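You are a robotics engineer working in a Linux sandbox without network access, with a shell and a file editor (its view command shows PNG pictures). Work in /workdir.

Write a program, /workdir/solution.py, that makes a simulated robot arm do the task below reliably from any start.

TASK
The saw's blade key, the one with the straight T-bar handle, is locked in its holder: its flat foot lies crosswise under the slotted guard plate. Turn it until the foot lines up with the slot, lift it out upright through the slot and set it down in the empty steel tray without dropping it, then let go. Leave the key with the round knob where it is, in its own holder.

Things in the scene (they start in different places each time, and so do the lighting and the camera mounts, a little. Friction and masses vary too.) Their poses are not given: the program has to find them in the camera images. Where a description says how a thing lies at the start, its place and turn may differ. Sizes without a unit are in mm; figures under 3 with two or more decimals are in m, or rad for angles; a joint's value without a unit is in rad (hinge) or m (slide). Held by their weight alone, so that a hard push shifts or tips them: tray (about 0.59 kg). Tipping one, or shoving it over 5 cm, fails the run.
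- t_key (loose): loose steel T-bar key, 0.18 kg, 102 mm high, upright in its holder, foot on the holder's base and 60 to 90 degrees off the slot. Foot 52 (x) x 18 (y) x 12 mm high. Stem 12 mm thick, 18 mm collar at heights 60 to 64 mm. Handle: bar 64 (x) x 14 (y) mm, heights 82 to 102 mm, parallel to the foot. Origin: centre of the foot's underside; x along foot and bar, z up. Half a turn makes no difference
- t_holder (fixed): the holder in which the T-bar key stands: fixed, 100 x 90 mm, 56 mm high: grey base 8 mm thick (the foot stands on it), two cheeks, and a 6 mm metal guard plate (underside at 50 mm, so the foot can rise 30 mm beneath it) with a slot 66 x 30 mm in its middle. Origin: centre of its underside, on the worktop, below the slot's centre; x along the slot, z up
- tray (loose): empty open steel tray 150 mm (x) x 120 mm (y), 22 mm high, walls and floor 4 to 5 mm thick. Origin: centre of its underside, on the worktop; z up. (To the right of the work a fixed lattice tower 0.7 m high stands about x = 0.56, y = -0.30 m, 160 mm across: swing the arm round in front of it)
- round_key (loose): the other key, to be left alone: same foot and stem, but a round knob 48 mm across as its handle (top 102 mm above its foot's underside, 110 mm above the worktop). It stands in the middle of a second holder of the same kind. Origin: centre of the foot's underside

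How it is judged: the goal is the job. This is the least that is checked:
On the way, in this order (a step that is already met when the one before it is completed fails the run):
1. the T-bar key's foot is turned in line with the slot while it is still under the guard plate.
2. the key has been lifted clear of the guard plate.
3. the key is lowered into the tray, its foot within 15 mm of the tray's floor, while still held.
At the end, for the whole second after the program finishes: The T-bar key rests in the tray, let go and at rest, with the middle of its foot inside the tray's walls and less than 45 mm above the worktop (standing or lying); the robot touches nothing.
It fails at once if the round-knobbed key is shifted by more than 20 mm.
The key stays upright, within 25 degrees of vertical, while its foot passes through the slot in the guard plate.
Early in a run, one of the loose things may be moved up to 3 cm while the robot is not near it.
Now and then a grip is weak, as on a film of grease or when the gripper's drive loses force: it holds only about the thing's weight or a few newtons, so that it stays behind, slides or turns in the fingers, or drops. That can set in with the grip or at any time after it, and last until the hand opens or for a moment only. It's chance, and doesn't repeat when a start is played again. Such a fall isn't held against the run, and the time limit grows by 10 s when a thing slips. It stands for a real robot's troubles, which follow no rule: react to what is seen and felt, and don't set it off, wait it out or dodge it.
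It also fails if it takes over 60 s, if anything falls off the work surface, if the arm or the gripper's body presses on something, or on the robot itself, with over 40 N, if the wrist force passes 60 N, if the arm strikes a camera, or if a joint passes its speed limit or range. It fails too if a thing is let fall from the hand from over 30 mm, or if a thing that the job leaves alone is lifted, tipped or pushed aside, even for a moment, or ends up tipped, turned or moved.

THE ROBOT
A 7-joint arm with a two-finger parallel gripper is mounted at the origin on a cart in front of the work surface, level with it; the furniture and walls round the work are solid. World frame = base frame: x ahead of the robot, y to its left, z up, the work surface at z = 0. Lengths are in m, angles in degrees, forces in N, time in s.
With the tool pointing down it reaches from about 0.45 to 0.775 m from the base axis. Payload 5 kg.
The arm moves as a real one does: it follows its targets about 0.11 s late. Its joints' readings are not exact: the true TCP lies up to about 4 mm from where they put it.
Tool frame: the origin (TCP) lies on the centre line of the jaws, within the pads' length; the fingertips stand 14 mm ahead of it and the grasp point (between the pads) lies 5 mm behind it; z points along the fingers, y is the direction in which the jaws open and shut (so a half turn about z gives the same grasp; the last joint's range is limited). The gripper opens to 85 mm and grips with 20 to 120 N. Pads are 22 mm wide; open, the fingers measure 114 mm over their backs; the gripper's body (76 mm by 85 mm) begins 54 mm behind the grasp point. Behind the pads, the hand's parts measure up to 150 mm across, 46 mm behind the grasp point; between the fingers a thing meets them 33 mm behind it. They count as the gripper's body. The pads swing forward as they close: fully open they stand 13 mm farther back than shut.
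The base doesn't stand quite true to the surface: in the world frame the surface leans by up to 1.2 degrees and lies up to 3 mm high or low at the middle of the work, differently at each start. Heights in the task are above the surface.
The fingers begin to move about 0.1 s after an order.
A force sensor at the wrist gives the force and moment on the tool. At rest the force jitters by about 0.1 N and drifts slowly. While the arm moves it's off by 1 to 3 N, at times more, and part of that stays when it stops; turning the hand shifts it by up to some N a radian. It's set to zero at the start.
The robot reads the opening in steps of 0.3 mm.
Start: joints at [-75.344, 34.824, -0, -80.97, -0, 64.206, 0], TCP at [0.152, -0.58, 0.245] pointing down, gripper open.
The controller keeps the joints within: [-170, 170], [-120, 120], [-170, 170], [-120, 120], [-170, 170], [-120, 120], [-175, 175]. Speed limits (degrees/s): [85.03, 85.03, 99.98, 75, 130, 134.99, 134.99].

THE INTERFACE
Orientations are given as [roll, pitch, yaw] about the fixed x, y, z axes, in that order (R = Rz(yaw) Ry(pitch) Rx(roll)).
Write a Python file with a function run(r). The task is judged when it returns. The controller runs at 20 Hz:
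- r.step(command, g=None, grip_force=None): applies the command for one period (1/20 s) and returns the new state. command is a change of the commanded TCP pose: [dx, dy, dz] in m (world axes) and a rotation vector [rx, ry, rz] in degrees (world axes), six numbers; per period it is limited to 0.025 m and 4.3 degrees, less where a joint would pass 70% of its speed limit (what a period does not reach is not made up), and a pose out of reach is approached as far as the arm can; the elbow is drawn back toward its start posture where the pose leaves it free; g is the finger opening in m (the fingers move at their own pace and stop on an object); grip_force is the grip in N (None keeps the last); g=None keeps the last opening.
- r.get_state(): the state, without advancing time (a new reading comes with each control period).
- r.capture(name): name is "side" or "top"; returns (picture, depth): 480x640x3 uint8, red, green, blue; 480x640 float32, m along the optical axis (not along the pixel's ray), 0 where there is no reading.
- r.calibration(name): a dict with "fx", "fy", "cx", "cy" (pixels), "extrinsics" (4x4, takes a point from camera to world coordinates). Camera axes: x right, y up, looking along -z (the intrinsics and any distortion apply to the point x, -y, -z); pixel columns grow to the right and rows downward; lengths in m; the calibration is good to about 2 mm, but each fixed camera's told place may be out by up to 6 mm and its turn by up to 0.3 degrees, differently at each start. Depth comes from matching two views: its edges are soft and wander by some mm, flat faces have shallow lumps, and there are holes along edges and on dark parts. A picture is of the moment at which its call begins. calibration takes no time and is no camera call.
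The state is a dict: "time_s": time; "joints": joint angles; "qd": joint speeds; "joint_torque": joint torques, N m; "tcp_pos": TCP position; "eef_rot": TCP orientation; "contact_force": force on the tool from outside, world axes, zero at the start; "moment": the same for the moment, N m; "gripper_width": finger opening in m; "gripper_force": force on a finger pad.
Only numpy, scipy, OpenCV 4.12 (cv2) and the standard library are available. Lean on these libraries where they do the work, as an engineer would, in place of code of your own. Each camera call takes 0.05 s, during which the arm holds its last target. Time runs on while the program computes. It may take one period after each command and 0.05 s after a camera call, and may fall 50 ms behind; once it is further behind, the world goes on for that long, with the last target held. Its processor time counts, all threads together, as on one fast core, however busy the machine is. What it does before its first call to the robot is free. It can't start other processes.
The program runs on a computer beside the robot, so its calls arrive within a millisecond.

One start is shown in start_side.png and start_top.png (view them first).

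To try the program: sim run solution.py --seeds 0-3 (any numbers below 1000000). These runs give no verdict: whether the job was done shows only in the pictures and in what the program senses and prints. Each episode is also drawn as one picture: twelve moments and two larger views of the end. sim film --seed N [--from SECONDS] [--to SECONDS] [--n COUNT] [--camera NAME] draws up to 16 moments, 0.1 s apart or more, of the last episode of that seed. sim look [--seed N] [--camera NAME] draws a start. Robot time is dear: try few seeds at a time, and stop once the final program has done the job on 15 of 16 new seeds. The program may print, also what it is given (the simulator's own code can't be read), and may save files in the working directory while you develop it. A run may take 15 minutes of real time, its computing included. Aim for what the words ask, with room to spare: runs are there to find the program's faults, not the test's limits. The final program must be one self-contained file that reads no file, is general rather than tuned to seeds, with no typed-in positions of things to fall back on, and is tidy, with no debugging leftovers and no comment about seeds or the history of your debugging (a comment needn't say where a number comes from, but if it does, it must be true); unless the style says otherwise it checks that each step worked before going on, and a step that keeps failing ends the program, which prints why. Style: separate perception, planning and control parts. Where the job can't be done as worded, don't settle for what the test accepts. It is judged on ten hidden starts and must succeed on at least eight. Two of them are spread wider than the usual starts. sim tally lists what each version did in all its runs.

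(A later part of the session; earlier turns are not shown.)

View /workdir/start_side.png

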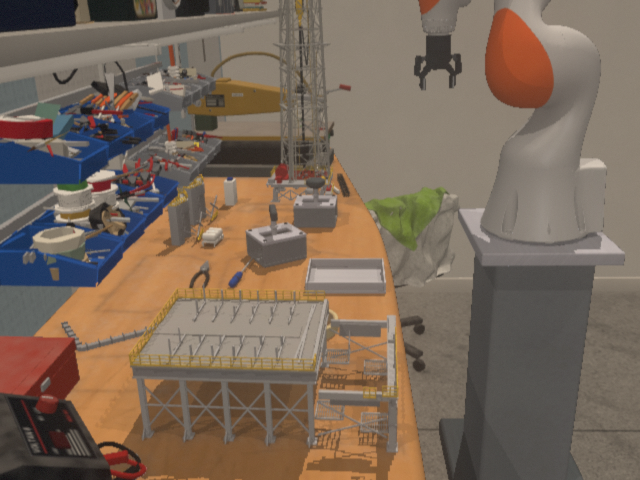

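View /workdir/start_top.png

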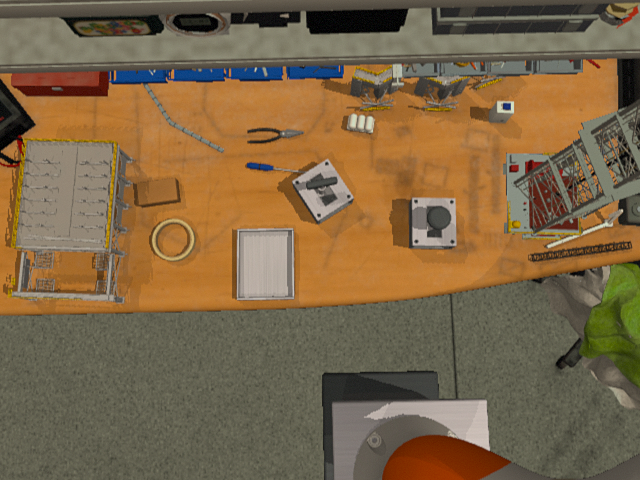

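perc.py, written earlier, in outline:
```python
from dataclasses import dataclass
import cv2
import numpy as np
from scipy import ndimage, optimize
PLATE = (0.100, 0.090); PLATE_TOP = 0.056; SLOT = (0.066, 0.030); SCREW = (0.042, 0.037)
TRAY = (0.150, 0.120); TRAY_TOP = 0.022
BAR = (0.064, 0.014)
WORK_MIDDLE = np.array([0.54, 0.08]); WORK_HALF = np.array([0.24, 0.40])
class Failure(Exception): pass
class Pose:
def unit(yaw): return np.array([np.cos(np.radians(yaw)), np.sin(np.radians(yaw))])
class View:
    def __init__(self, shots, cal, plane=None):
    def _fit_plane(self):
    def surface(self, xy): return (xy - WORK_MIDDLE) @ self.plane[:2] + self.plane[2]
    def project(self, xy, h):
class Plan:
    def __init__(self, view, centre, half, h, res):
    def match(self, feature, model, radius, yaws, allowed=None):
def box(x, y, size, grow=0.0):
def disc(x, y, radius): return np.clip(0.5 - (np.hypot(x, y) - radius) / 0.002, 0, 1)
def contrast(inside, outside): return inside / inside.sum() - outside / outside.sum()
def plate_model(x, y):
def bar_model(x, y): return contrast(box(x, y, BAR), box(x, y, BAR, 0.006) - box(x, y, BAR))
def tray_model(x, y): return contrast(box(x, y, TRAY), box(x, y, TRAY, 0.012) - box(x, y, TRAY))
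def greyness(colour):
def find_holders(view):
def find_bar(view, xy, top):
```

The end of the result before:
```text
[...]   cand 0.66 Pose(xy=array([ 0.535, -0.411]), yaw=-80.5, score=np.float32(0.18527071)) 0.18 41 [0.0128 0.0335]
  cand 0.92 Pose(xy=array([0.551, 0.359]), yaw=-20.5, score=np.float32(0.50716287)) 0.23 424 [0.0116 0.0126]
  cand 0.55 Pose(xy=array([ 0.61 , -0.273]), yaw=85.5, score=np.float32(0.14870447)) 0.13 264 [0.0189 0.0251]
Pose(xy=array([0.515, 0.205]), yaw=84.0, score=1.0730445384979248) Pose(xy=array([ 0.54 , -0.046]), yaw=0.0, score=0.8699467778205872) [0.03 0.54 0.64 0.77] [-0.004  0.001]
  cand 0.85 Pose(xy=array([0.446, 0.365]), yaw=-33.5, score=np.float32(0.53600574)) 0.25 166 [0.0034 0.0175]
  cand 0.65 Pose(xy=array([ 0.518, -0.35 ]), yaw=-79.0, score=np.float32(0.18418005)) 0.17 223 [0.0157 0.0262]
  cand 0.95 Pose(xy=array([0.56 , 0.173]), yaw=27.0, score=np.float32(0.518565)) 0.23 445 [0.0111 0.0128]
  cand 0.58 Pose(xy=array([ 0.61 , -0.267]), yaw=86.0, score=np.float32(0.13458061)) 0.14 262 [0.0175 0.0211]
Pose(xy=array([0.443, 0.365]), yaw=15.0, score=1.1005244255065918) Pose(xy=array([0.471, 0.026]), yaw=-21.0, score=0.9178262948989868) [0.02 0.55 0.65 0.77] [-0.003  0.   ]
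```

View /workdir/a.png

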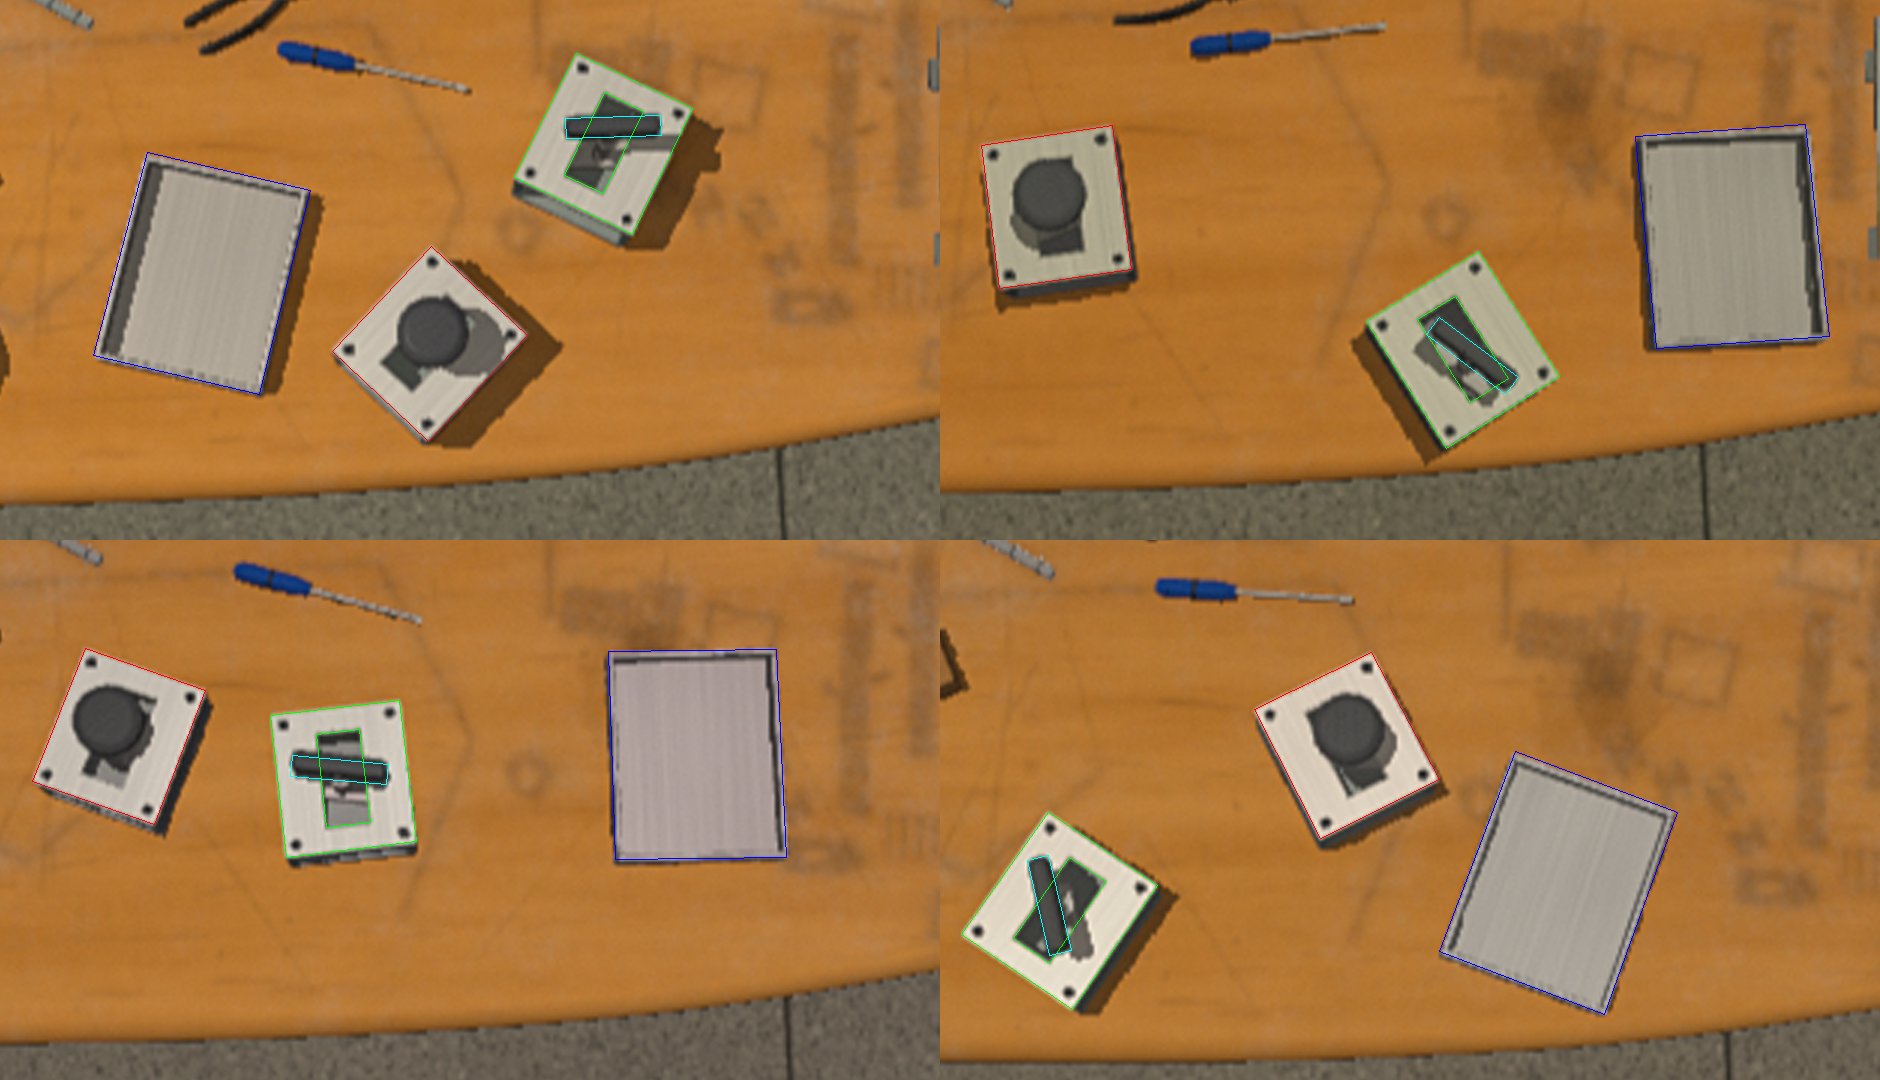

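```bash
cd /workdir; cat perc.py > exp1.py; cat >> exp1.py <<'E'
import pickle
class Arm:
    def __init__(s,r):
        s.r=r; s.s=r.get_state(); s.p=np.r_[s.s['tcp_pos'],s.s['eef_rot'][2]]; s.log=[]; s.tag=''
    def step(s,p,**k):
        d=p-s.p; s.p=np.array(p,float)
        s.s=s.r.step([*d[:3],0,0,d[3]],**k); s.log.append((s.tag,s.p.copy(),s.s))
    def wait(s,t,**k):
        for i in range(round(t*20)): s.step(s.p,**k)
    def move(s,p,T,polar=False):
        a=s.p.copy(); p=np.array(p,float)
        pol=lambda p:np.r_[np.hypot(p[0],p[1]),np.arctan2(p[1],p[0]),p[2:]]
        n=round(T*20)
        for i in range(1,n+1):
            u=(1-np.cos(np.pi*i/n))/2
            if polar: q=pol(a)*(1-u)+pol(p)*u; q=np.r_[q[0]*np.cos(q[1]),q[0]*np.sin(q[1]),q[2:]]
            else: q=a+(p-a)*u
            s.step(q)
def run(r):
    a=Arm(r); pics={}
    def snap(n): pics[n]=(r.capture('top'),r.capture('side'),a.s)
    a.tag='swing';a.move([*(0.42*unit(-55)),.25,-55],1.3,True);a.move([*(0.42*unit(-35)),.25,-35],.8,True);a.wait(.3);snap('standby')
    v=View([r.capture('top') for _ in range(2)],r.calibration('top'));h,o=find_holders(v);b=find_bar(v,h.xy,.11);t=find_tray(v)
    print(h,b,t)
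    z0=v.surface(h.xy)-v.plane[2]
    yaw=(b.yaw-h.yaw+90)%180-90+h.yaw
    a.move([*(0.42*unit(0)),.2,yaw/2],1.2,True);a.move([*b.xy,.17,yaw],1.8,True);a.wait(.4);snap('hover')
    a.tag='down';a.move([*b.xy,z0+.096,yaw],1.);a.wait(.3)
    a.tag='close';a.wait(1.5,g=0,grip_force=20);a.tag='firm';a.wait(.5,grip_force=80);snap('grip')
    a.tag='up';a.move(a.p+[0,0,.006,0],.4);a.wait(.3)
    a.tag='turn';a.move([*h.xy,a.p[2],h.yaw],2.);a.wait(.4);snap('turned')
    c=a.p.copy()
    for nm,ang,L in(('+y',90,.025),('-y',-90,.025),('+x',0,.042),('-x',180,.042)):
        d=np.r_[unit(h.yaw+ang),0,0];f0=a.s['contact_force'];a.tag=nm
        for i in range(int(L/.0005)):
            a.step(a.p+d*.0005)
            if -(a.s['contact_force']-f0)@d[:3]>4:break
        a.tag=nm+'hold';a.wait(.4);a.tag='back';a.move(c,.8);a.wait(.3)
    a.tag='open';a.wait(1,g=.05);a.move(a.p+[0,0,.07,0],1)
    pickle.dump((a.log,pics,h,r.calibration('top'),r.calibration('side')),open('/workdir/data/e1.pkl','wb'))
E
sim run exp1.py --seeds 2; cat > pl.py <<'E'
import pickle,numpy as np
from perc import *
import sys,types
E
python3 -c "import matplotlib; print(matplotlib.__version__)"
```

```text
seed 2: ran (30.81 s, 0.86 s of it while the program computed)
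  peaks (forces smoothed over 0.04 s; joint_speed as a share of its limit): {'wrist_N': 10.43, 'joint_speed': 0.51}
  printed:
      cand 0.9 Pose(xy=array([0.447, 0.146]), yaw=-45.0, score=np.float32(0.47711352)) 0.23 375 [0.0103 0.0118]
      cand 0.73 Pose(xy=array([ 0.519, -0.346]), yaw=-79.5, score=np.float32(0.17444077)) 0.16 131 [0.014  0.0291]
      cand 0.83 Pose(xy=array([0.584, 0.02 ]), yaw=-28.0, score=np.float32(0.47839415)) 0.23 189 [0.0039 0.0177]
      cand 0.61 Pose(xy=array([ 0.573, -0.239]), yaw=17.0, score=np.float32(0.13922155)) 0.16 270 [0.0107 0.0314]
    Pose(xy=array([0.584, 0.02 ]), yaw=-28.0, score=np.float32(0.47839415)) Pose(xy=array([0.583, 0.018]), yaw=-90.0, score=1.094751238822937) Pose(xy=array([0.507, 0.305]), yaw=-15.0, score=0.9149482250213623)
seed 2 drawn, picture: /workdir/pics/film_5_2.png
1 run
Traceback (most recent call last):
  File "<string>", line 1, in <module>
    import matplotlib; print(matplotlib.__version__)
    ^^^^^^^^^^^^^^^^^
ModuleNotFoundError: No module named 'matplotlib'
```

View /workdir/pics/film_5_2.png

```bash
cd /workdir; cat > pl.py <<'E'
import pickle,numpy as np,cv2,sys
class U(pickle.Unpickler):
    def find_class(s,m,n):
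        if n=='Pose':
            import perc;return perc.Pose
        return super().find_class(m,n)
log,pics,h,ct,cs=U(open('data/e1.pkl','rb')).load()
np.set_printoptions(precision=2,suppress=True,linewidth=200)
for i,(t,p,s) in enumerate(log):
    near=any('hold' in log[j][0] for j in range(max(0,i-4),min(len(log),i+5)))
    if near or i%5==0 or (t in('close','firm') and i%2==0): print(f"{s['time_s']:.2f} {t:7s}",(s['tcp_pos']-p[:3])*1e3,round(s['eef_rot'][2]-p[3],2),s['contact_force'],s['moment'],round(s['gripper_width']*1e3,1),round(s['gripper_force'],1))
cv2.imwrite('a.png',np.vstack([np.hstack([v[0][0],v[1][0]]) for v in pics.values()])[...,::-1])
E
python3 pl.py
```

View /workdir/a.png

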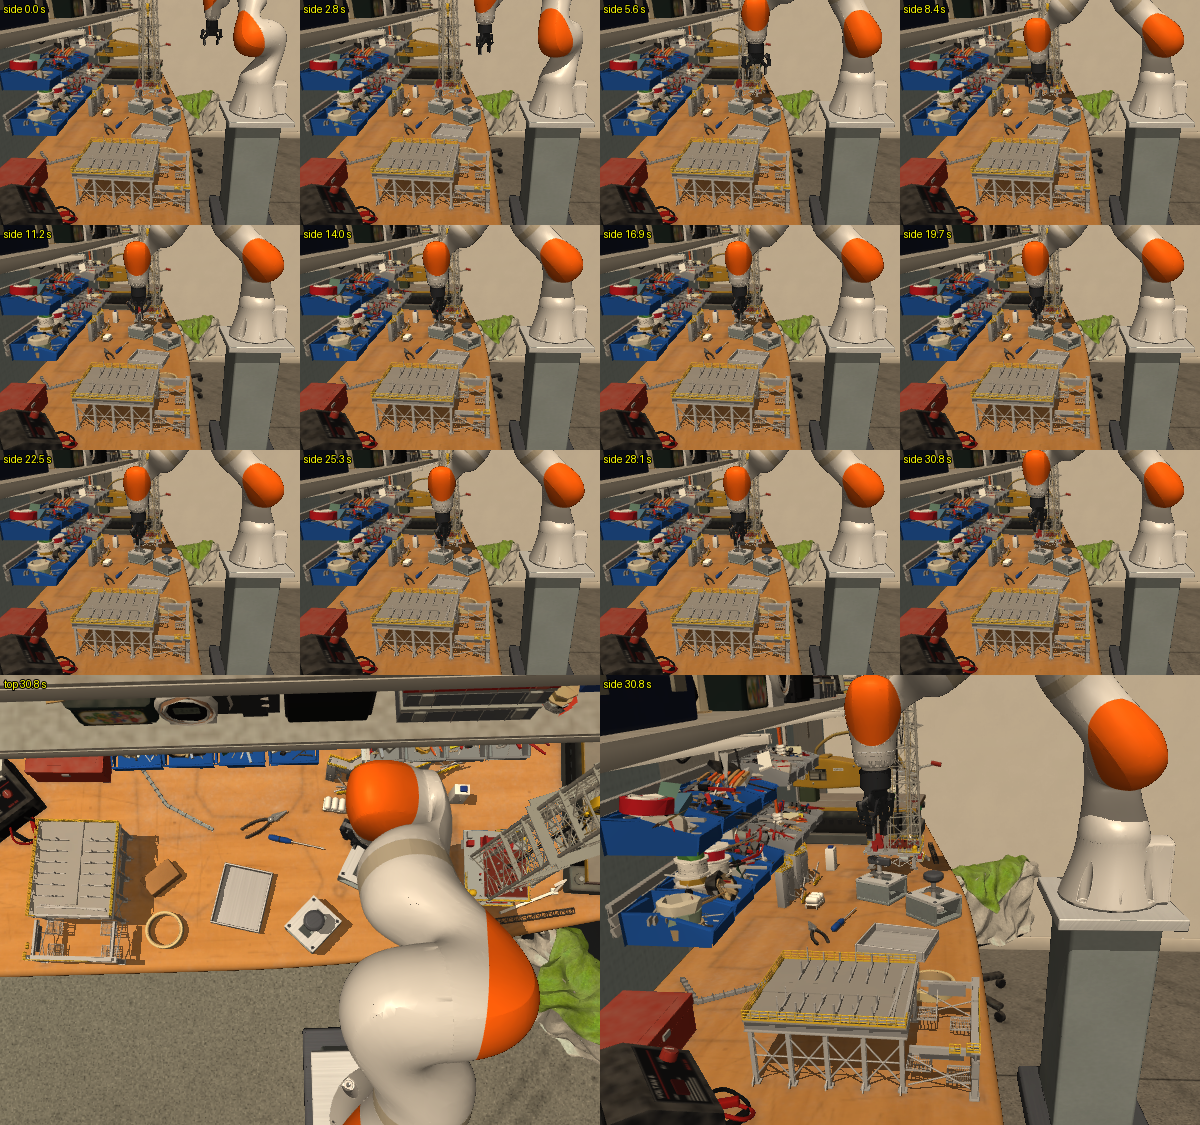

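```text
0.05 swing   [-0.59 -0.84 -0.01] -0.07 [-0.2  -0.24 -0.06] [-0.02  0.01  0.  ] 85.5 0.0
0.30 swing   [ -9.48 -14.71  -0.35] -1.31 [-1.23 -1.4  -0.33] [-0.07  0.04  0.  ] 85.5 0.0
0.55 swing   [-12.34 -25.74  -0.47] -2.21 [ 0.5  -0.09  0.61] [-0.04 -0.    0.  ] 85.5 0.0
0.80 swing   [ -8.12 -27.49  -0.41] -2.33 [0.2  0.14 1.63] [ 0.01 -0.03 -0.  ] 85.5 0.0
1.05 swing   [ -2.9  -18.99  -0.27] -1.63 [0.56 0.66 0.3 ] [ 0.06 -0.02 -0.  ] 85.5 0.0
1.30 swing   [-0.37 -4.16 -0.02] -0.36 [ 0.37  0.88 -0.16] [ 0.08 -0.01 -0.  ] 85.5 0.0
1.55 swing   [-14.59 -11.54   0.03] -2.53 [-1.26 -0.71 -0.65] [-0.07  0.08 -0.  ] 85.5 0.0
1.80 swing   [-18.64 -19.96  -0.  ] -3.72 [ 0.11  0.27 -0.39] [-0.02 -0.02  0.  ] 85.5 0.0
2.05 swing   [-6.95 -9.53 -0.  ] -1.61 [1.68 1.48 0.14] [ 0.09 -0.07  0.01] 85.5 0.0
2.30 swing   [-0.11 -0.1   0.02] -0.02 [0.15 0.51 0.05] [ 0.   -0.01 -0.  ] 85.5 0.0
3.61 swing   [-4.32 -6.37  1.49] 0.26 [-1.07 -1.21  0.64] [-0.08  0.05  0.  ] 85.5 0.0
3.86 swing   [-11.78 -22.2    4.88] 0.93 [-0.52 -1.4   1.61] [-0.07  0.02 -0.01] 85.5 0.0
4.11 swing   [ -9.76 -31.02   6.27] 1.24 [-0.04 -0.47  0.1 ] [-0.02 -0.02 -0.01] 85.5 0.0
4.36 swing   [ -3.18 -26.25   5.2 ] 1.04 [-0.69  0.86 -0.77] [ 0.05 -0.03 -0.  ] 85.5 0.0
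4.61 swing   [-0.16 -9.44  1.86] 0.4 [0.43 1.24 0.39] [ 0.1  -0.02 -0.  ] 85.5 0.0
4.86 swing   [-3.35 -0.38  0.64] 0.9 [-0.07  0.27 -0.24] [ 0.    0.02 -0.  ] 85.5 0.0
5.11 swing   [-8.69 -0.75  1.61] 2.37 [-0.21 -0.68 -0.83] [-0.    0.02  0.  ] 85.5 0.0
5.36 swing   [-12.4   -1.22   2.32] 3.4 [-0.22  0.59 -0.48] [-0.    0.02 -0.01] 85.5 0.0
5.61 swing   [-13.81  -1.56   2.62] 3.8 [-0.58  0.75  0.54] [-0. -0.  0.] 85.5 0.0
5.86 swing   [-12.65  -1.59   2.37] 3.49 [-0.35 -1.42  0.14] [ 0.01 -0.01 -0.  ] 85.5 0.0
6.11 swing   [-9.15 -1.25  1.68] 2.53 [ 0.11 -0.11 -0.04] [ 0.   -0.02  0.  ] 85.5 0.0
6.36 swing   [-3.93 -0.55  0.7 ] 1.09 [ 0.    0.49 -0.24] [ 0.01 -0.03  0.  ] 85.5 0.0
6.61 swing   [-0.13 -0.01 -0.  ] 0.02 [-0.14 -0.32 -0.21] [ 0.01 -0.01  0.  ] 85.5 0.0
6.86 swing   [-0.04  0.02  0.02] 0.0 [-0.22 -0.17  0.01] [-0.   -0.01  0.01] 85.5 0.0
7.21 down    [ 0.04 -0.04  6.32] -0.01 [ 0.07 -0.02  0.96] [ 0.   -0.    0.01] 85.5 0.0
7.46 down    [ 0.06 -0.03 11.15] -0.0 [ 0.24 -0.54  0.32] [ 0.   -0.    0.01] 85.5 0.0
7.71 down    [-0.01  0.01  9.44] -0.01 [-0.22 -0.46 -0.76] [-0.   -0.    0.01] 85.5 0.0
7.96 down    [-0.12 -0.03  2.19] -0.01 [-0.33 -0.28 -0.48] [ 0.   -0.    0.01] 85.5 0.0
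8.21 down    [-0.05  0.01 -0.  ] 0.0 [-0.08 -0.18  0.06] [-0.   -0.    0.01] 85.5 0.0
8.31 close   [-0.03  0.    0.  ] -0.0 [-0.05 -0.09  0.09] [ 0.   -0.01  0.  ] 85.5 0.0
8.41 close   [ 0.   -0.01  0.02] -0.0 [ 0.03 -0.18  0.28] [ 0.01 -0.    0.  ] 79.8 0.0
8.46 close   [-0.07 -0.02 -0.02] -0.0 [-0.05 -0.12  0.11] [0. 0. 0.] 73.2 0.0
8.51 close   [-0.05 -0.01  0.  ] -0.0 [-0.13 -0.22  0.04] [ 0.01 -0.01  0.01] 66.3 0.0
8.61 close   [-0.04 -0.01  0.  ] -0.0 [-0.03 -0.25  0.11] [ 0. -0. -0.] 51.7 0.0
8.71 close   [-0.05 -0.06 -0.01] -0.01 [-0.03 -0.17  0.09] [ 0.   -0.01  0.01] 36.2 0.0
8.81 close   [-0.05 -0.04  0.01] -0.01 [-2.49 -0.42  0.73] [-0.    0.19  0.  ] 20.1 0.0
8.91 close   [-0.01 -0.03  0.03] -0.0 [-0.67 -0.12  0.63] [-0.01  0.1  -0.  ] 13.8 21.1
8.96 close   [-0.04 -0.02  0.  ] -0.0 [-0.38 -0.13  0.68] [-0.    0.07 -0.  ] 13.8 21.0
9.01 close   [-0.05 -0.02  0.01] -0.0 [-0.39 -0.15  0.69] [-0.01  0.08 -0.  ] 13.8 21.0
9.11 close   [-0.07 -0.03  0.02] -0.0 [-0.41 -0.12  0.69] [-0.01  0.08  0.  ] 13.8 21.0
9.21 close   [-0.1  -0.02 -0.02] 0.0 [-0.33 -0.2   0.68] [-0.01  0.07  0.  ] 13.8 21.0
9.31 close   [-0.05  0.01  0.01] -0.0 [-0.27 -0.15  0.65] [-0.01  0.07  0.  ] 13.8 21.0
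9.41 close   [-0.05 -0.01  0.03] -0.01 [-0.4  -0.18  0.63] [-0.01  0.08 -0.  ] 13.8 21.0
9.46 close   [-0.08  0.01  0.  ] -0.01 [-0.35 -0.07  0.8 ] [-0.01  0.07  0.  ] 13.8 21.0
9.51 close   [-0.07 -0.06  0.  ] -0.01 [-0.29 -0.18  0.76] [-0.01  0.08 -0.  ] 13.8 21.0
9.61 close   [-0.06 -0.09  0.02] -0.01 [-0.34 -0.05  0.78] [-0.01  0.08  0.  ] 13.8 21.0
9.71 close   [-0.06 -0.05  0.03] -0.0 [-0.33 -0.21  0.68] [-0.01  0.08 -0.  ] 13.8 21.0
9.81 firm    [ 0.01 -0.04  0.16] -0.0 [-0.74 -0.16  3.69] [-0.01  0.22  0.  ] 12.6 79.1
9.91 firm    [ 0.04 -0.03  0.16] -0.01 [-0.98 -0.22  4.85] [0.   0.21 0.01] 12.6 79.3
9.96 firm    [-0.01 -0.04  0.13] -0.01 [-0.95 -0.16  4.72] [-0.    0.21 -0.  ] 12.6 79.3
10.01 firm    [ 0.04 -0.02  0.16] -0.01 [-0.93 -0.15  4.75] [-0.    0.21 -0.  ] 12.6 79.3
10.11 firm    [0.02 0.01 0.14] -0.01 [-0.98 -0.12  4.73] [-0.01  0.21 -0.  ] 12.6 79.3
10.21 firm    [ 0.02 -0.03  0.12] -0.01 [-1.02 -0.16  4.77] [0.   0.21 0.  ] 12.6 79.3
10.56 up      [-0.14 -0.01 -1.96] -0.01 [ 0.02 -0.15 -2.25] [ 0.01 -0.    0.01] 12.6 78.3
10.81 up      [-0.05 -0.02 -0.44] -0.0 [-0.03 -0.06 -1.56] [ 0.01 -0.01  0.  ] 12.6 78.3
11.06 up      [-0.13 -0.01 -0.09] -0.0 [-0.04 -0.23 -1.92] [ 0.01 -0.01  0.  ] 12.6 78.3
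11.31 turn    [-0.12 -0.09 -0.06] -1.36 [-0.18 -0.27 -1.68] [ 0.01 -0.01 -0.  ] 12.6 78.3
11.56 turn    [-0.12 -0.11 -0.03] -2.98 [ 0.18 -0.19 -1.81] [ 0.01 -0.01  0.  ] 12.6 78.3
11.81 turn    [-0.19 -0.13 -0.11] -4.17 [ 0.21 -0.32 -1.27] [ 0.01 -0.01 -0.  ] 12.6 78.3
12.06 turn    [-0.19 -0.14 -0.08] -4.71 [ 0.09  0.28 -2.06] [ 0.01 -0.01  0.  ] 12.6 78.3
12.31 turn    [-0.13 -0.19 -0.06] -4.55 [ 0.4   0.19 -1.71] [ 0.01 -0.   -0.  ] 12.6 78.3
12.56 turn    [-0.19 -0.19 -0.1 ] -3.68 [ 0.17  0.08 -1.88] [ 0.01 -0.   -0.01] 12.6 78.3
12.81 turn    [-0.13 -0.13 -0.05] -2.26 [ 0.01  0.79 -1.44] [ 0.01 -0.01 -0.  ] 12.6 78.3
13.06 turn    [-0.09 -0.05 -0.08] -0.5 [ 0.18  0.43 -1.87] [ 0.01 -0.   -0.  ] 12.6 78.3
13.31 turn    [-0.14 -0.01 -0.09] -0.01 [ 0.01  0.45 -1.93] [ 0.01 -0.01 -0.01] 12.6 78.3
13.66 +y      [-0.51 -0.74 -0.06] -0.0 [ 0.    0.23 -1.82] [-0.01  0.   -0.  ] 12.6 78.3
13.91 +y      [-0.57 -0.92 -0.06] -0.01 [ 0.02  0.48 -1.75] [ 0.01  0.   -0.  ] 12.6 78.3
13.96 +y      [-0.57 -0.87 -0.07] -0.01 [ 0.12  0.65 -1.75] [ 0.   -0.01 -0.  ] 12.6 78.3
14.01 +y      [-0.52 -0.89 -0.04] -0.01 [-0.13  0.23 -1.92] [ 0.01 -0.   -0.01] 12.6 78.3
14.06 +y      [-0.59 -0.88 -0.07] -0.0 [-0.78 -1.32 -1.45] [-0.45  0.22 -0.  ] 12.6 78.4
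14.11 +y      [-0.7  -1.1  -0.09] -0.01 [-1.71 -3.87 -0.63] [-1.08  0.51 -0.01] 12.6 78.6
14.16 +yhold  [-0.57 -0.91 -0.14] -0.02 [-2.84 -5.97  0.15] [-1.64  0.78 -0.02] 12.6 78.8
14.21 +yhold  [-0.48 -0.73 -0.11] -0.02 [-3.64 -7.11  0.46] [-1.9   0.92 -0.02] 12.6 78.9
14.26 +yhold  [-0.48 -0.75 -0.13] -0.03 [-3.66 -7.27  0.44] [-1.94  0.95 -0.02] 12.6 78.9
14.31 +yhold  [-0.43 -0.71 -0.13] -0.03 [-3.49 -7.26  0.3 ] [-1.94  0.93 -0.02] 12.6 78.9
14.36 +yhold  [-0.44 -0.72 -0.14] -0.04 [-3.57 -7.32  0.44] [-1.94  0.9  -0.02] 12.6 78.9
14.41 +yhold  [-0.44 -0.7  -0.17] -0.03 [-3.48 -7.32  0.44] [-1.94  0.91 -0.02] 12.6 78.9
14.46 +yhold  [-0.4  -0.69 -0.11] -0.04 [-3.55 -7.19  0.49] [-1.94  0.91 -0.02] 12.6 78.9
14.51 +yhold  [-0.45 -0.69 -0.14] -0.03 [-3.6  -7.25  0.43] [-1.95  0.91 -0.02] 12.6 78.9
14.56 back    [-0.39 -0.7  -0.11] -0.04 [-3.48 -7.33  0.38] [-1.94  0.91 -0.02] 12.6 78.9
14.61 back    [-0.36 -0.52 -0.14] -0.03 [-3.38 -7.    0.47] [-1.88  0.89 -0.02] 12.6 78.9
14.66 back    [-0.25 -0.35 -0.11] -0.03 [-2.96 -6.12  0.22] [-1.7   0.79 -0.01] 12.6 78.9
14.71 back    [-0.13 -0.09 -0.12] -0.03 [-2.46 -5.23 -0.33] [-1.47  0.67 -0.01] 12.6 78.8
14.91 back    [ 0.34  0.83 -0.07] -0.0 [-0.06  0.66 -1.77] [ 0.02 -0.01 -0.01] 12.6 78.4
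15.16 back    [ 0.25  0.66 -0.07] -0.01 [-0.15  0.67 -1.81] [ 0.    0.   -0.01] 12.6 78.4
15.41 back    [-0.03  0.02 -0.03] -0.01 [ 0.04  0.5  -1.76] [-0. -0. -0.] 12.6 78.4
15.66 -y      [ 0.13  0.39 -0.07] -0.01 [ 0.15  0.75 -1.84] [ 0.02 -0.01 -0.  ] 12.6 78.4
15.91 -y      [ 0.35  0.82 -0.07] -0.01 [ 0.18  0.89 -1.81] [ 0.01 -0.   -0.01] 12.6 78.4
16.16 -y      [ 0.36  0.85 -0.04] -0.01 [-0.19  0.62 -1.92] [ 0.01 -0.   -0.01] 12.6 78.4
16.41 -y      [ 0.34  0.8  -0.1 ] -0.01 [ 0.25  0.44 -1.85] [ 0.  0. -0.] 12.6 78.4
16.66 -y      [ 0.34  0.82 -0.06] -0.01 [ 0.2   0.59 -1.95] [ 0.  0. -0.] 12.6 78.4
16.91 -y      [ 0.29  0.82 -0.09] -0.01 [ 0.15  0.27 -1.4 ] [ 0. -0. -0.] 12.6 78.4
17.06 -y      [ 0.37  0.82 -0.06] -0.01 [ 0.26  0.6  -1.86] [ 0.   -0.01 -0.  ] 12.6 78.4
17.11 -y      [ 0.37  0.8  -0.03] -0.01 [ 0.05  0.7  -1.96] [ 0.   -0.   -0.01] 12.6 78.4
17.16 -y      [ 0.38  0.85 -0.07] -0.01 [ 0.64  2.54 -1.68] [ 0.55 -0.24 -0.  ] 12.6 78.4
17.21 -y      [0.5  1.06 0.  ] 0.0 [ 1.92  5.4  -2.49] [ 1.22 -0.52  0.  ] 12.6 78.3
17.26 -yhold  [ 0.37  0.84 -0.02] 0.01 [ 3.16  7.67 -2.9 ] [ 1.82 -0.8   0.01] 12.6 78.3
17.31 -yhold  [ 0.32  0.81 -0.  ] 0.02 [ 3.74  8.87 -3.36] [ 2.12 -0.94  0.01] 12.6 78.3
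17.36 -yhold  [0.3  0.78 0.04] 0.03 [ 3.81  9.47 -3.42] [ 2.27 -0.98  0.01] 12.6 78.3
17.41 -yhold  [0.29 0.79 0.03] 0.03 [ 3.88  9.62 -3.58] [ 2.29 -1.    0.01] 12.6 78.3
17.46 -yhold  [0.31 0.73 0.06] 0.03 [ 3.97  9.46 -3.55] [ 2.29 -1.    0.01] 12.6 78.3
17.51 -yhold  [ 0.27  0.76 -0.  ] 0.03 [ 4.    9.5  -3.52] [ 2.29 -1.    0.02] 12.6 78.3
17.56 -yhold  [0.28 0.74 0.03] 0.03 [ 3.96  9.51 -3.4 ] [ 2.29 -1.    0.01] 12.6 78.3
17.61 -yhold  [0.27 0.73 0.02] 0.03 [ 3.93  9.52 -3.51] [ 2.29 -1.    0.01] 12.6 78.3
17.66 back    [0.21 0.61 0.05] 0.03 [ 3.89  9.39 -3.53] [ 2.28 -1.    0.01] 12.6 78.3
17.71 back    [-0.    0.26  0.04] 0.03 [ 3.56  8.41 -3.27] [ 2.09 -0.89  0.01] 12.6 78.3
17.76 back    [-0.28 -0.28  0.04] 0.02 [ 2.59  6.94 -3.07] [ 1.67 -0.66  0.  ] 12.6 78.4
17.81 back    [-0.64 -0.91 -0.03] 0.01 [ 1.28  4.14 -2.41] [ 0.93 -0.32 -0.  ] 12.6 78.5
17.91 back    [-1.21 -2.13 -0.04] -0.0 [-0.29 -0.03 -1.68] [-0.02 -0.   -0.01] 12.6 78.6
18.16 back    [-1.41 -2.54 -0.04] -0.01 [ 0.43  0.38 -1.87] [ 0.01 -0.01  0.  ] 12.6 78.6
18.41 back    [-0.44 -0.67 -0.07] -0.0 [ 0.22  0.85 -1.74] [ 0.02 -0.02 -0.01] 12.6 78.6
18.66 back    [-0.11 -0.   -0.07] -0.0 [-0.04  0.59 -1.79] [ 0.   -0.01 -0.  ] 12.6 78.6
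18.91 +x      [-0.96  0.43 -0.06] -0.0 [ 0.16  0.51 -2.  ] [ 0. -0. -0.] 12.6 78.6
19.16 +x      [-0.99  0.45 -0.08] -0.0 [-0.13  0.67 -1.8 ] [ 0.  0. -0.] 12.6 78.6
19.41 +x      [-0.97  0.48 -0.07] -0.0 [-0.04  0.57 -2.14] [ 0.   -0.   -0.01] 12.6 78.6
19.66 +x      [-0.95  0.46 -0.05] -0.0 [ 0.13  0.53 -1.92] [ 0.   -0.   -0.01] 12.6 78.6
19.91 +x      [-0.96  0.4  -0.07] -0.01 [-0.25  0.52 -2.04] [ 0.01 -0.   -0.01] 12.6 78.6
20.16 +x      [-0.94  0.4  -0.05] -0.01 [ 0.04  0.52 -1.86] [ 0. -0.  0.] 12.6 78.6
20.41 +x      [-0.96  0.42 -0.05] -0.01 [ 0.05  0.49 -1.98] [ 0.01 -0.01 -0.  ] 12.6 78.6
20.66 +x      [-0.98  0.44 -0.09] -0.0 [ 0.1   0.67 -1.82] [ 0.01 -0.01 -0.  ] 12.6 78.6
20.91 +x      [-1.    0.45 -0.09] -0.0 [-0.15  0.42 -1.75] [ 0.01 -0.   -0.  ] 12.6 78.6
20.96 +x      [-1.08  0.45 -0.19] 0.0 [ 0.22  0.27 -1.82] [ 0.01 -0.   -0.  ] 12.6 78.6
21.01 +x      [-1.17  0.5  -0.23] 0.0 [-1.63  1.88 -1.14] [ 0.31  0.45 -0.  ] 12.6 78.7
21.06 +x      [-1.42  0.52 -0.38] 0.0 [-3.63  3.06 -0.73] [ 0.59  0.91 -0.  ] 12.6 78.7
21.11 +xhold  [-1.27  0.33 -0.54] 0.0 [-5.16  3.98 -0.41] [ 0.84  1.31 -0.  ] 12.6 78.8
21.16 +xhold  [-1.18  0.29 -0.65] 0.01 [-5.88  4.61 -0.16] [ 1.01  1.47 -0.  ] 12.6 78.8
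21.21 +xhold  [-1.18  0.21 -0.69] 0.01 [-6.04  4.89 -0.01] [ 1.08  1.48 -0.  ] 12.6 78.8
21.26 +xhold  [-1.18  0.3  -0.74] 0.01 [-5.93  5.09 -0.12] [1.12 1.46 0.  ] 12.6 78.8
21.31 +xhold  [-1.22  0.28 -0.78] 0.01 [-5.93  5.06 -0.47] [ 1.13  1.46 -0.  ] 12.6 78.8
21.36 +xhold  [-1.21  0.27 -0.78] 0.01 [-5.95  5.21 -0.12] [1.17 1.45 0.  ] 12.6 78.9
21.41 +xhold  [-1.18  0.25 -0.77] 0.01 [-5.86  5.05 -0.49] [ 1.15  1.46 -0.  ] 12.6 78.9
21.46 +xhold  [-1.17  0.22 -0.76] 0.01 [-5.8   5.18 -0.41] [1.15 1.45 0.  ] 12.6 78.9
21.51 back    [-0.98  0.12 -0.75] 0.01 [-5.68  5.24 -0.52] [ 1.16  1.43 -0.  ] 12.6 78.8
21.56 back    [-0.42 -0.13 -0.74] 0.01 [-4.76  4.89 -2.03] [1.1  1.19 0.  ] 12.6 78.7
21.61 back    [ 0.33 -0.59 -0.68] -0.01 [-4.06  2.56 -3.24] [ 0.55  1.02 -0.  ] 12.6 78.5
21.66 back    [ 1.34 -1.06 -0.43] -0.01 [-1.7   0.9  -1.99] [ 0.15  0.43 -0.01] 12.6 78.6
21.91 back    [ 3.79 -2.08 -0.06] -0.01 [ 0.43  0.09 -1.25] [ 0.   -0.01  0.01] 12.6 78.6
22.16 back    [ 2.23 -1.24 -0.05] -0.0 [-0.41  0.43 -1.43] [ 0.02  0.01 -0.01] 12.6 78.6
22.41 back    [-0.09 -0.04 -0.08] -0.01 [ 0.04  0.35 -1.71] [ 0.01 -0.   -0.  ] 12.6 78.6
22.66 -x      [ 0.64 -0.41 -0.03] -0.01 [ 0.28  0.26 -1.8 ] [-0.   -0.01  0.  ] 12.6 78.6
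22.91 -x      [ 0.76 -0.48 -0.09] -0.01 [-0.06  0.29 -1.81] [ 0.    0.   -0.01] 12.6 78.6
23.16 -x      [ 0.73 -0.45 -0.08] -0.01 [ 0.08  0.39 -1.62] [ 0.01 -0.01 -0.  ] 12.6 78.6
23.41 -x      [ 0.77 -0.49 -0.06] -0.0 [ 0.17  0.6  -1.83] [ 0.01 -0.01 -0.  ] 12.6 78.6
23.66 -x      [ 0.76 -0.48 -0.07] -0.0 [ 0.13  0.46 -1.93] [-0. -0. -0.] 12.6 78.6
23.91 -x      [ 0.77 -0.46 -0.06] -0.0 [-0.12  0.36 -1.58] [ 0. -0. -0.] 12.6 78.6
24.16 -x      [ 0.76 -0.43 -0.06] -0.0 [ 0.15  0.52 -1.77] [0. 0. 0.] 12.6 78.6
24.41 -x      [ 0.8  -0.49 -0.03] -0.01 [ 0.04  0.29 -1.77] [0.01 0.   0.  ] 12.6 78.6
24.66 -x      [ 0.76 -0.48 -0.07] -0.01 [ 0.21  0.34 -1.73] [ 0. -0.  0.] 12.6 78.6
24.91 -x      [ 0.76 -0.46 -0.06] -0.0 [ 0.01  0.63 -1.77] [ 0. -0. -0.] 12.6 78.6
25.16 -x      [ 0.77 -0.5  -0.05] -0.01 [ 0.15  0.54 -1.89] [ 0.01 -0.01 -0.  ] 12.6 78.6
25.41 -x      [ 0.78 -0.48 -0.05] -0.0 [-0.07  0.58 -1.91] [ 0.01 -0.   -0.01] 12.6 78.6
25.66 -x      [ 0.78 -0.49 -0.05] -0.0 [ 0.07  0.41 -1.55] [-0.   -0.01 -0.  ] 12.6 78.6
25.86 -x      [ 0.77 -0.46 -0.04] -0.0 [ 0.15  0.31 -1.87] [ 0.01  0.   -0.  ] 12.6 78.6
25.91 -x      [ 0.74 -0.5  -0.07] -0.01 [ 0.12  0.33 -1.92] [ 0.   -0.01 -0.  ] 12.6 78.6
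25.96 -x      [ 0.87 -0.52 -0.01] -0.01 [ 2.65 -1.38 -2.42] [-0.44 -0.64 -0.  ] 12.6 78.6
26.01 -x      [ 1.07 -0.62  0.03] -0.01 [ 4.68 -2.51 -3.06] [-0.75 -1.16  0.  ] 12.6 78.5
26.06 -xhold  [ 0.85 -0.52  0.06] -0.02 [ 6.4  -3.53 -3.68] [-1.05 -1.65  0.  ] 12.6 78.4
26.11 -xhold  [ 0.71 -0.42  0.1 ] -0.02 [ 7.4  -4.35 -3.76] [-1.18 -1.89 -0.  ] 12.6 78.4
26.16 -xhold  [ 0.7  -0.39  0.13] -0.02 [ 7.77 -4.35 -4.25] [-1.21 -1.96  0.  ] 12.6 78.4
26.21 -xhold  [ 0.7  -0.42  0.15] -0.03 [ 7.93 -4.42 -3.8 ] [-1.21 -1.97  0.  ] 12.6 78.4
26.26 -xhold  [ 0.72 -0.39  0.18] -0.02 [ 7.97 -4.4  -3.87] [-1.21 -1.98 -0.  ] 12.6 78.4
26.31 -xhold  [ 0.72 -0.39  0.17] -0.02 [ 7.91 -4.48 -3.88] [-1.21 -1.98  0.  ] 12.6 78.4
26.36 -xhold  [ 0.65 -0.43  0.11] -0.03 [ 7.99 -4.35 -3.84] [-1.21 -1.98  0.  ] 12.6 78.4
26.41 -xhold  [ 0.66 -0.42  0.11] -0.03 [ 7.92 -4.43 -3.85] [-1.2  -1.98  0.  ] 12.6 78.4
26.46 back    [ 0.38 -0.29  0.14] -0.03 [ 7.74 -4.36 -3.89] [-1.21 -1.95  0.  ] 12.6 78.4
26.51 back    [-0.36  0.07  0.18] -0.03 [ 6.54 -3.93 -3.42] [-1.11 -1.67  0.  ] 12.6 78.5
26.56 back    [-1.49  0.67  0.13] -0.02 [ 3.67 -2.49 -2.34] [-0.73 -0.98  0.  ] 12.6 78.6
26.61 back    [-2.74  1.39  0.07] -0.01 [-0.36  0.99 -1.86] [ 0.05  0.07 -0.  ] 12.6 78.7
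26.66 back    [-3.92  1.99 -0.01] -0.0 [-0.29  1.07 -1.77] [ 0.03  0.04 -0.  ] 12.6 78.7
26.91 back    [-5.75  3.06 -0.02] -0.0 [-0.23  0.44 -2.19] [ 0.01 -0.   -0.01] 12.6 78.7
27.16 back    [-2.55  1.24 -0.04] -0.01 [ 0.75  0.32 -1.86] [-0.01 -0.04  0.  ] 12.6 78.7
27.41 back    [-0.11 -0.03 -0.07] -0.01 [-0.1   0.52 -1.77] [ 0.   -0.01 -0.  ] 12.6 78.7
27.66 open    [-0.06 -0.   -0.02] -0.0 [-0.13  0.4   0.09] [-0.01 -0.01 -0.  ] 18.7 0.0
27.91 open    [-0.04 -0.05 -0.  ] -0.01 [-0.13  0.5   0.28] [-0.01 -0.   -0.01] 49.9 0.0
28.16 open    [-0.05  0.    0.  ] -0.0 [-0.13  0.38 -0.13] [-0.01 -0.   -0.  ] 49.9 0.0
28.41 open    [-0.01 -0.06  0.03] -0.01 [-0.05  0.51  0.08] [-0.   -0.01 -0.01] 49.9 0.0
28.66 open    [-0.08 -0.03 -2.96] -0.01 [ 0.35  0.28 -0.83] [-0.    0.   -0.01] 49.9 0.0
28.91 open    [-0.09 -0.04 -9.26] -0.01 [-0.35  0.8  -0.59] [-0.   -0.01 -0.01] 49.9 0.0
29.16 open    [  0.01  -0.02 -10.17] -0.0 [-0.02  0.67  0.26] [-0. -0. -0.] 49.9 0.0
29.41 open    [ 0.07 -0.04 -5.1 ] -0.01 [0.01 0.4  0.61] [-0.01 -0.   -0.01] 49.9 0.0
```

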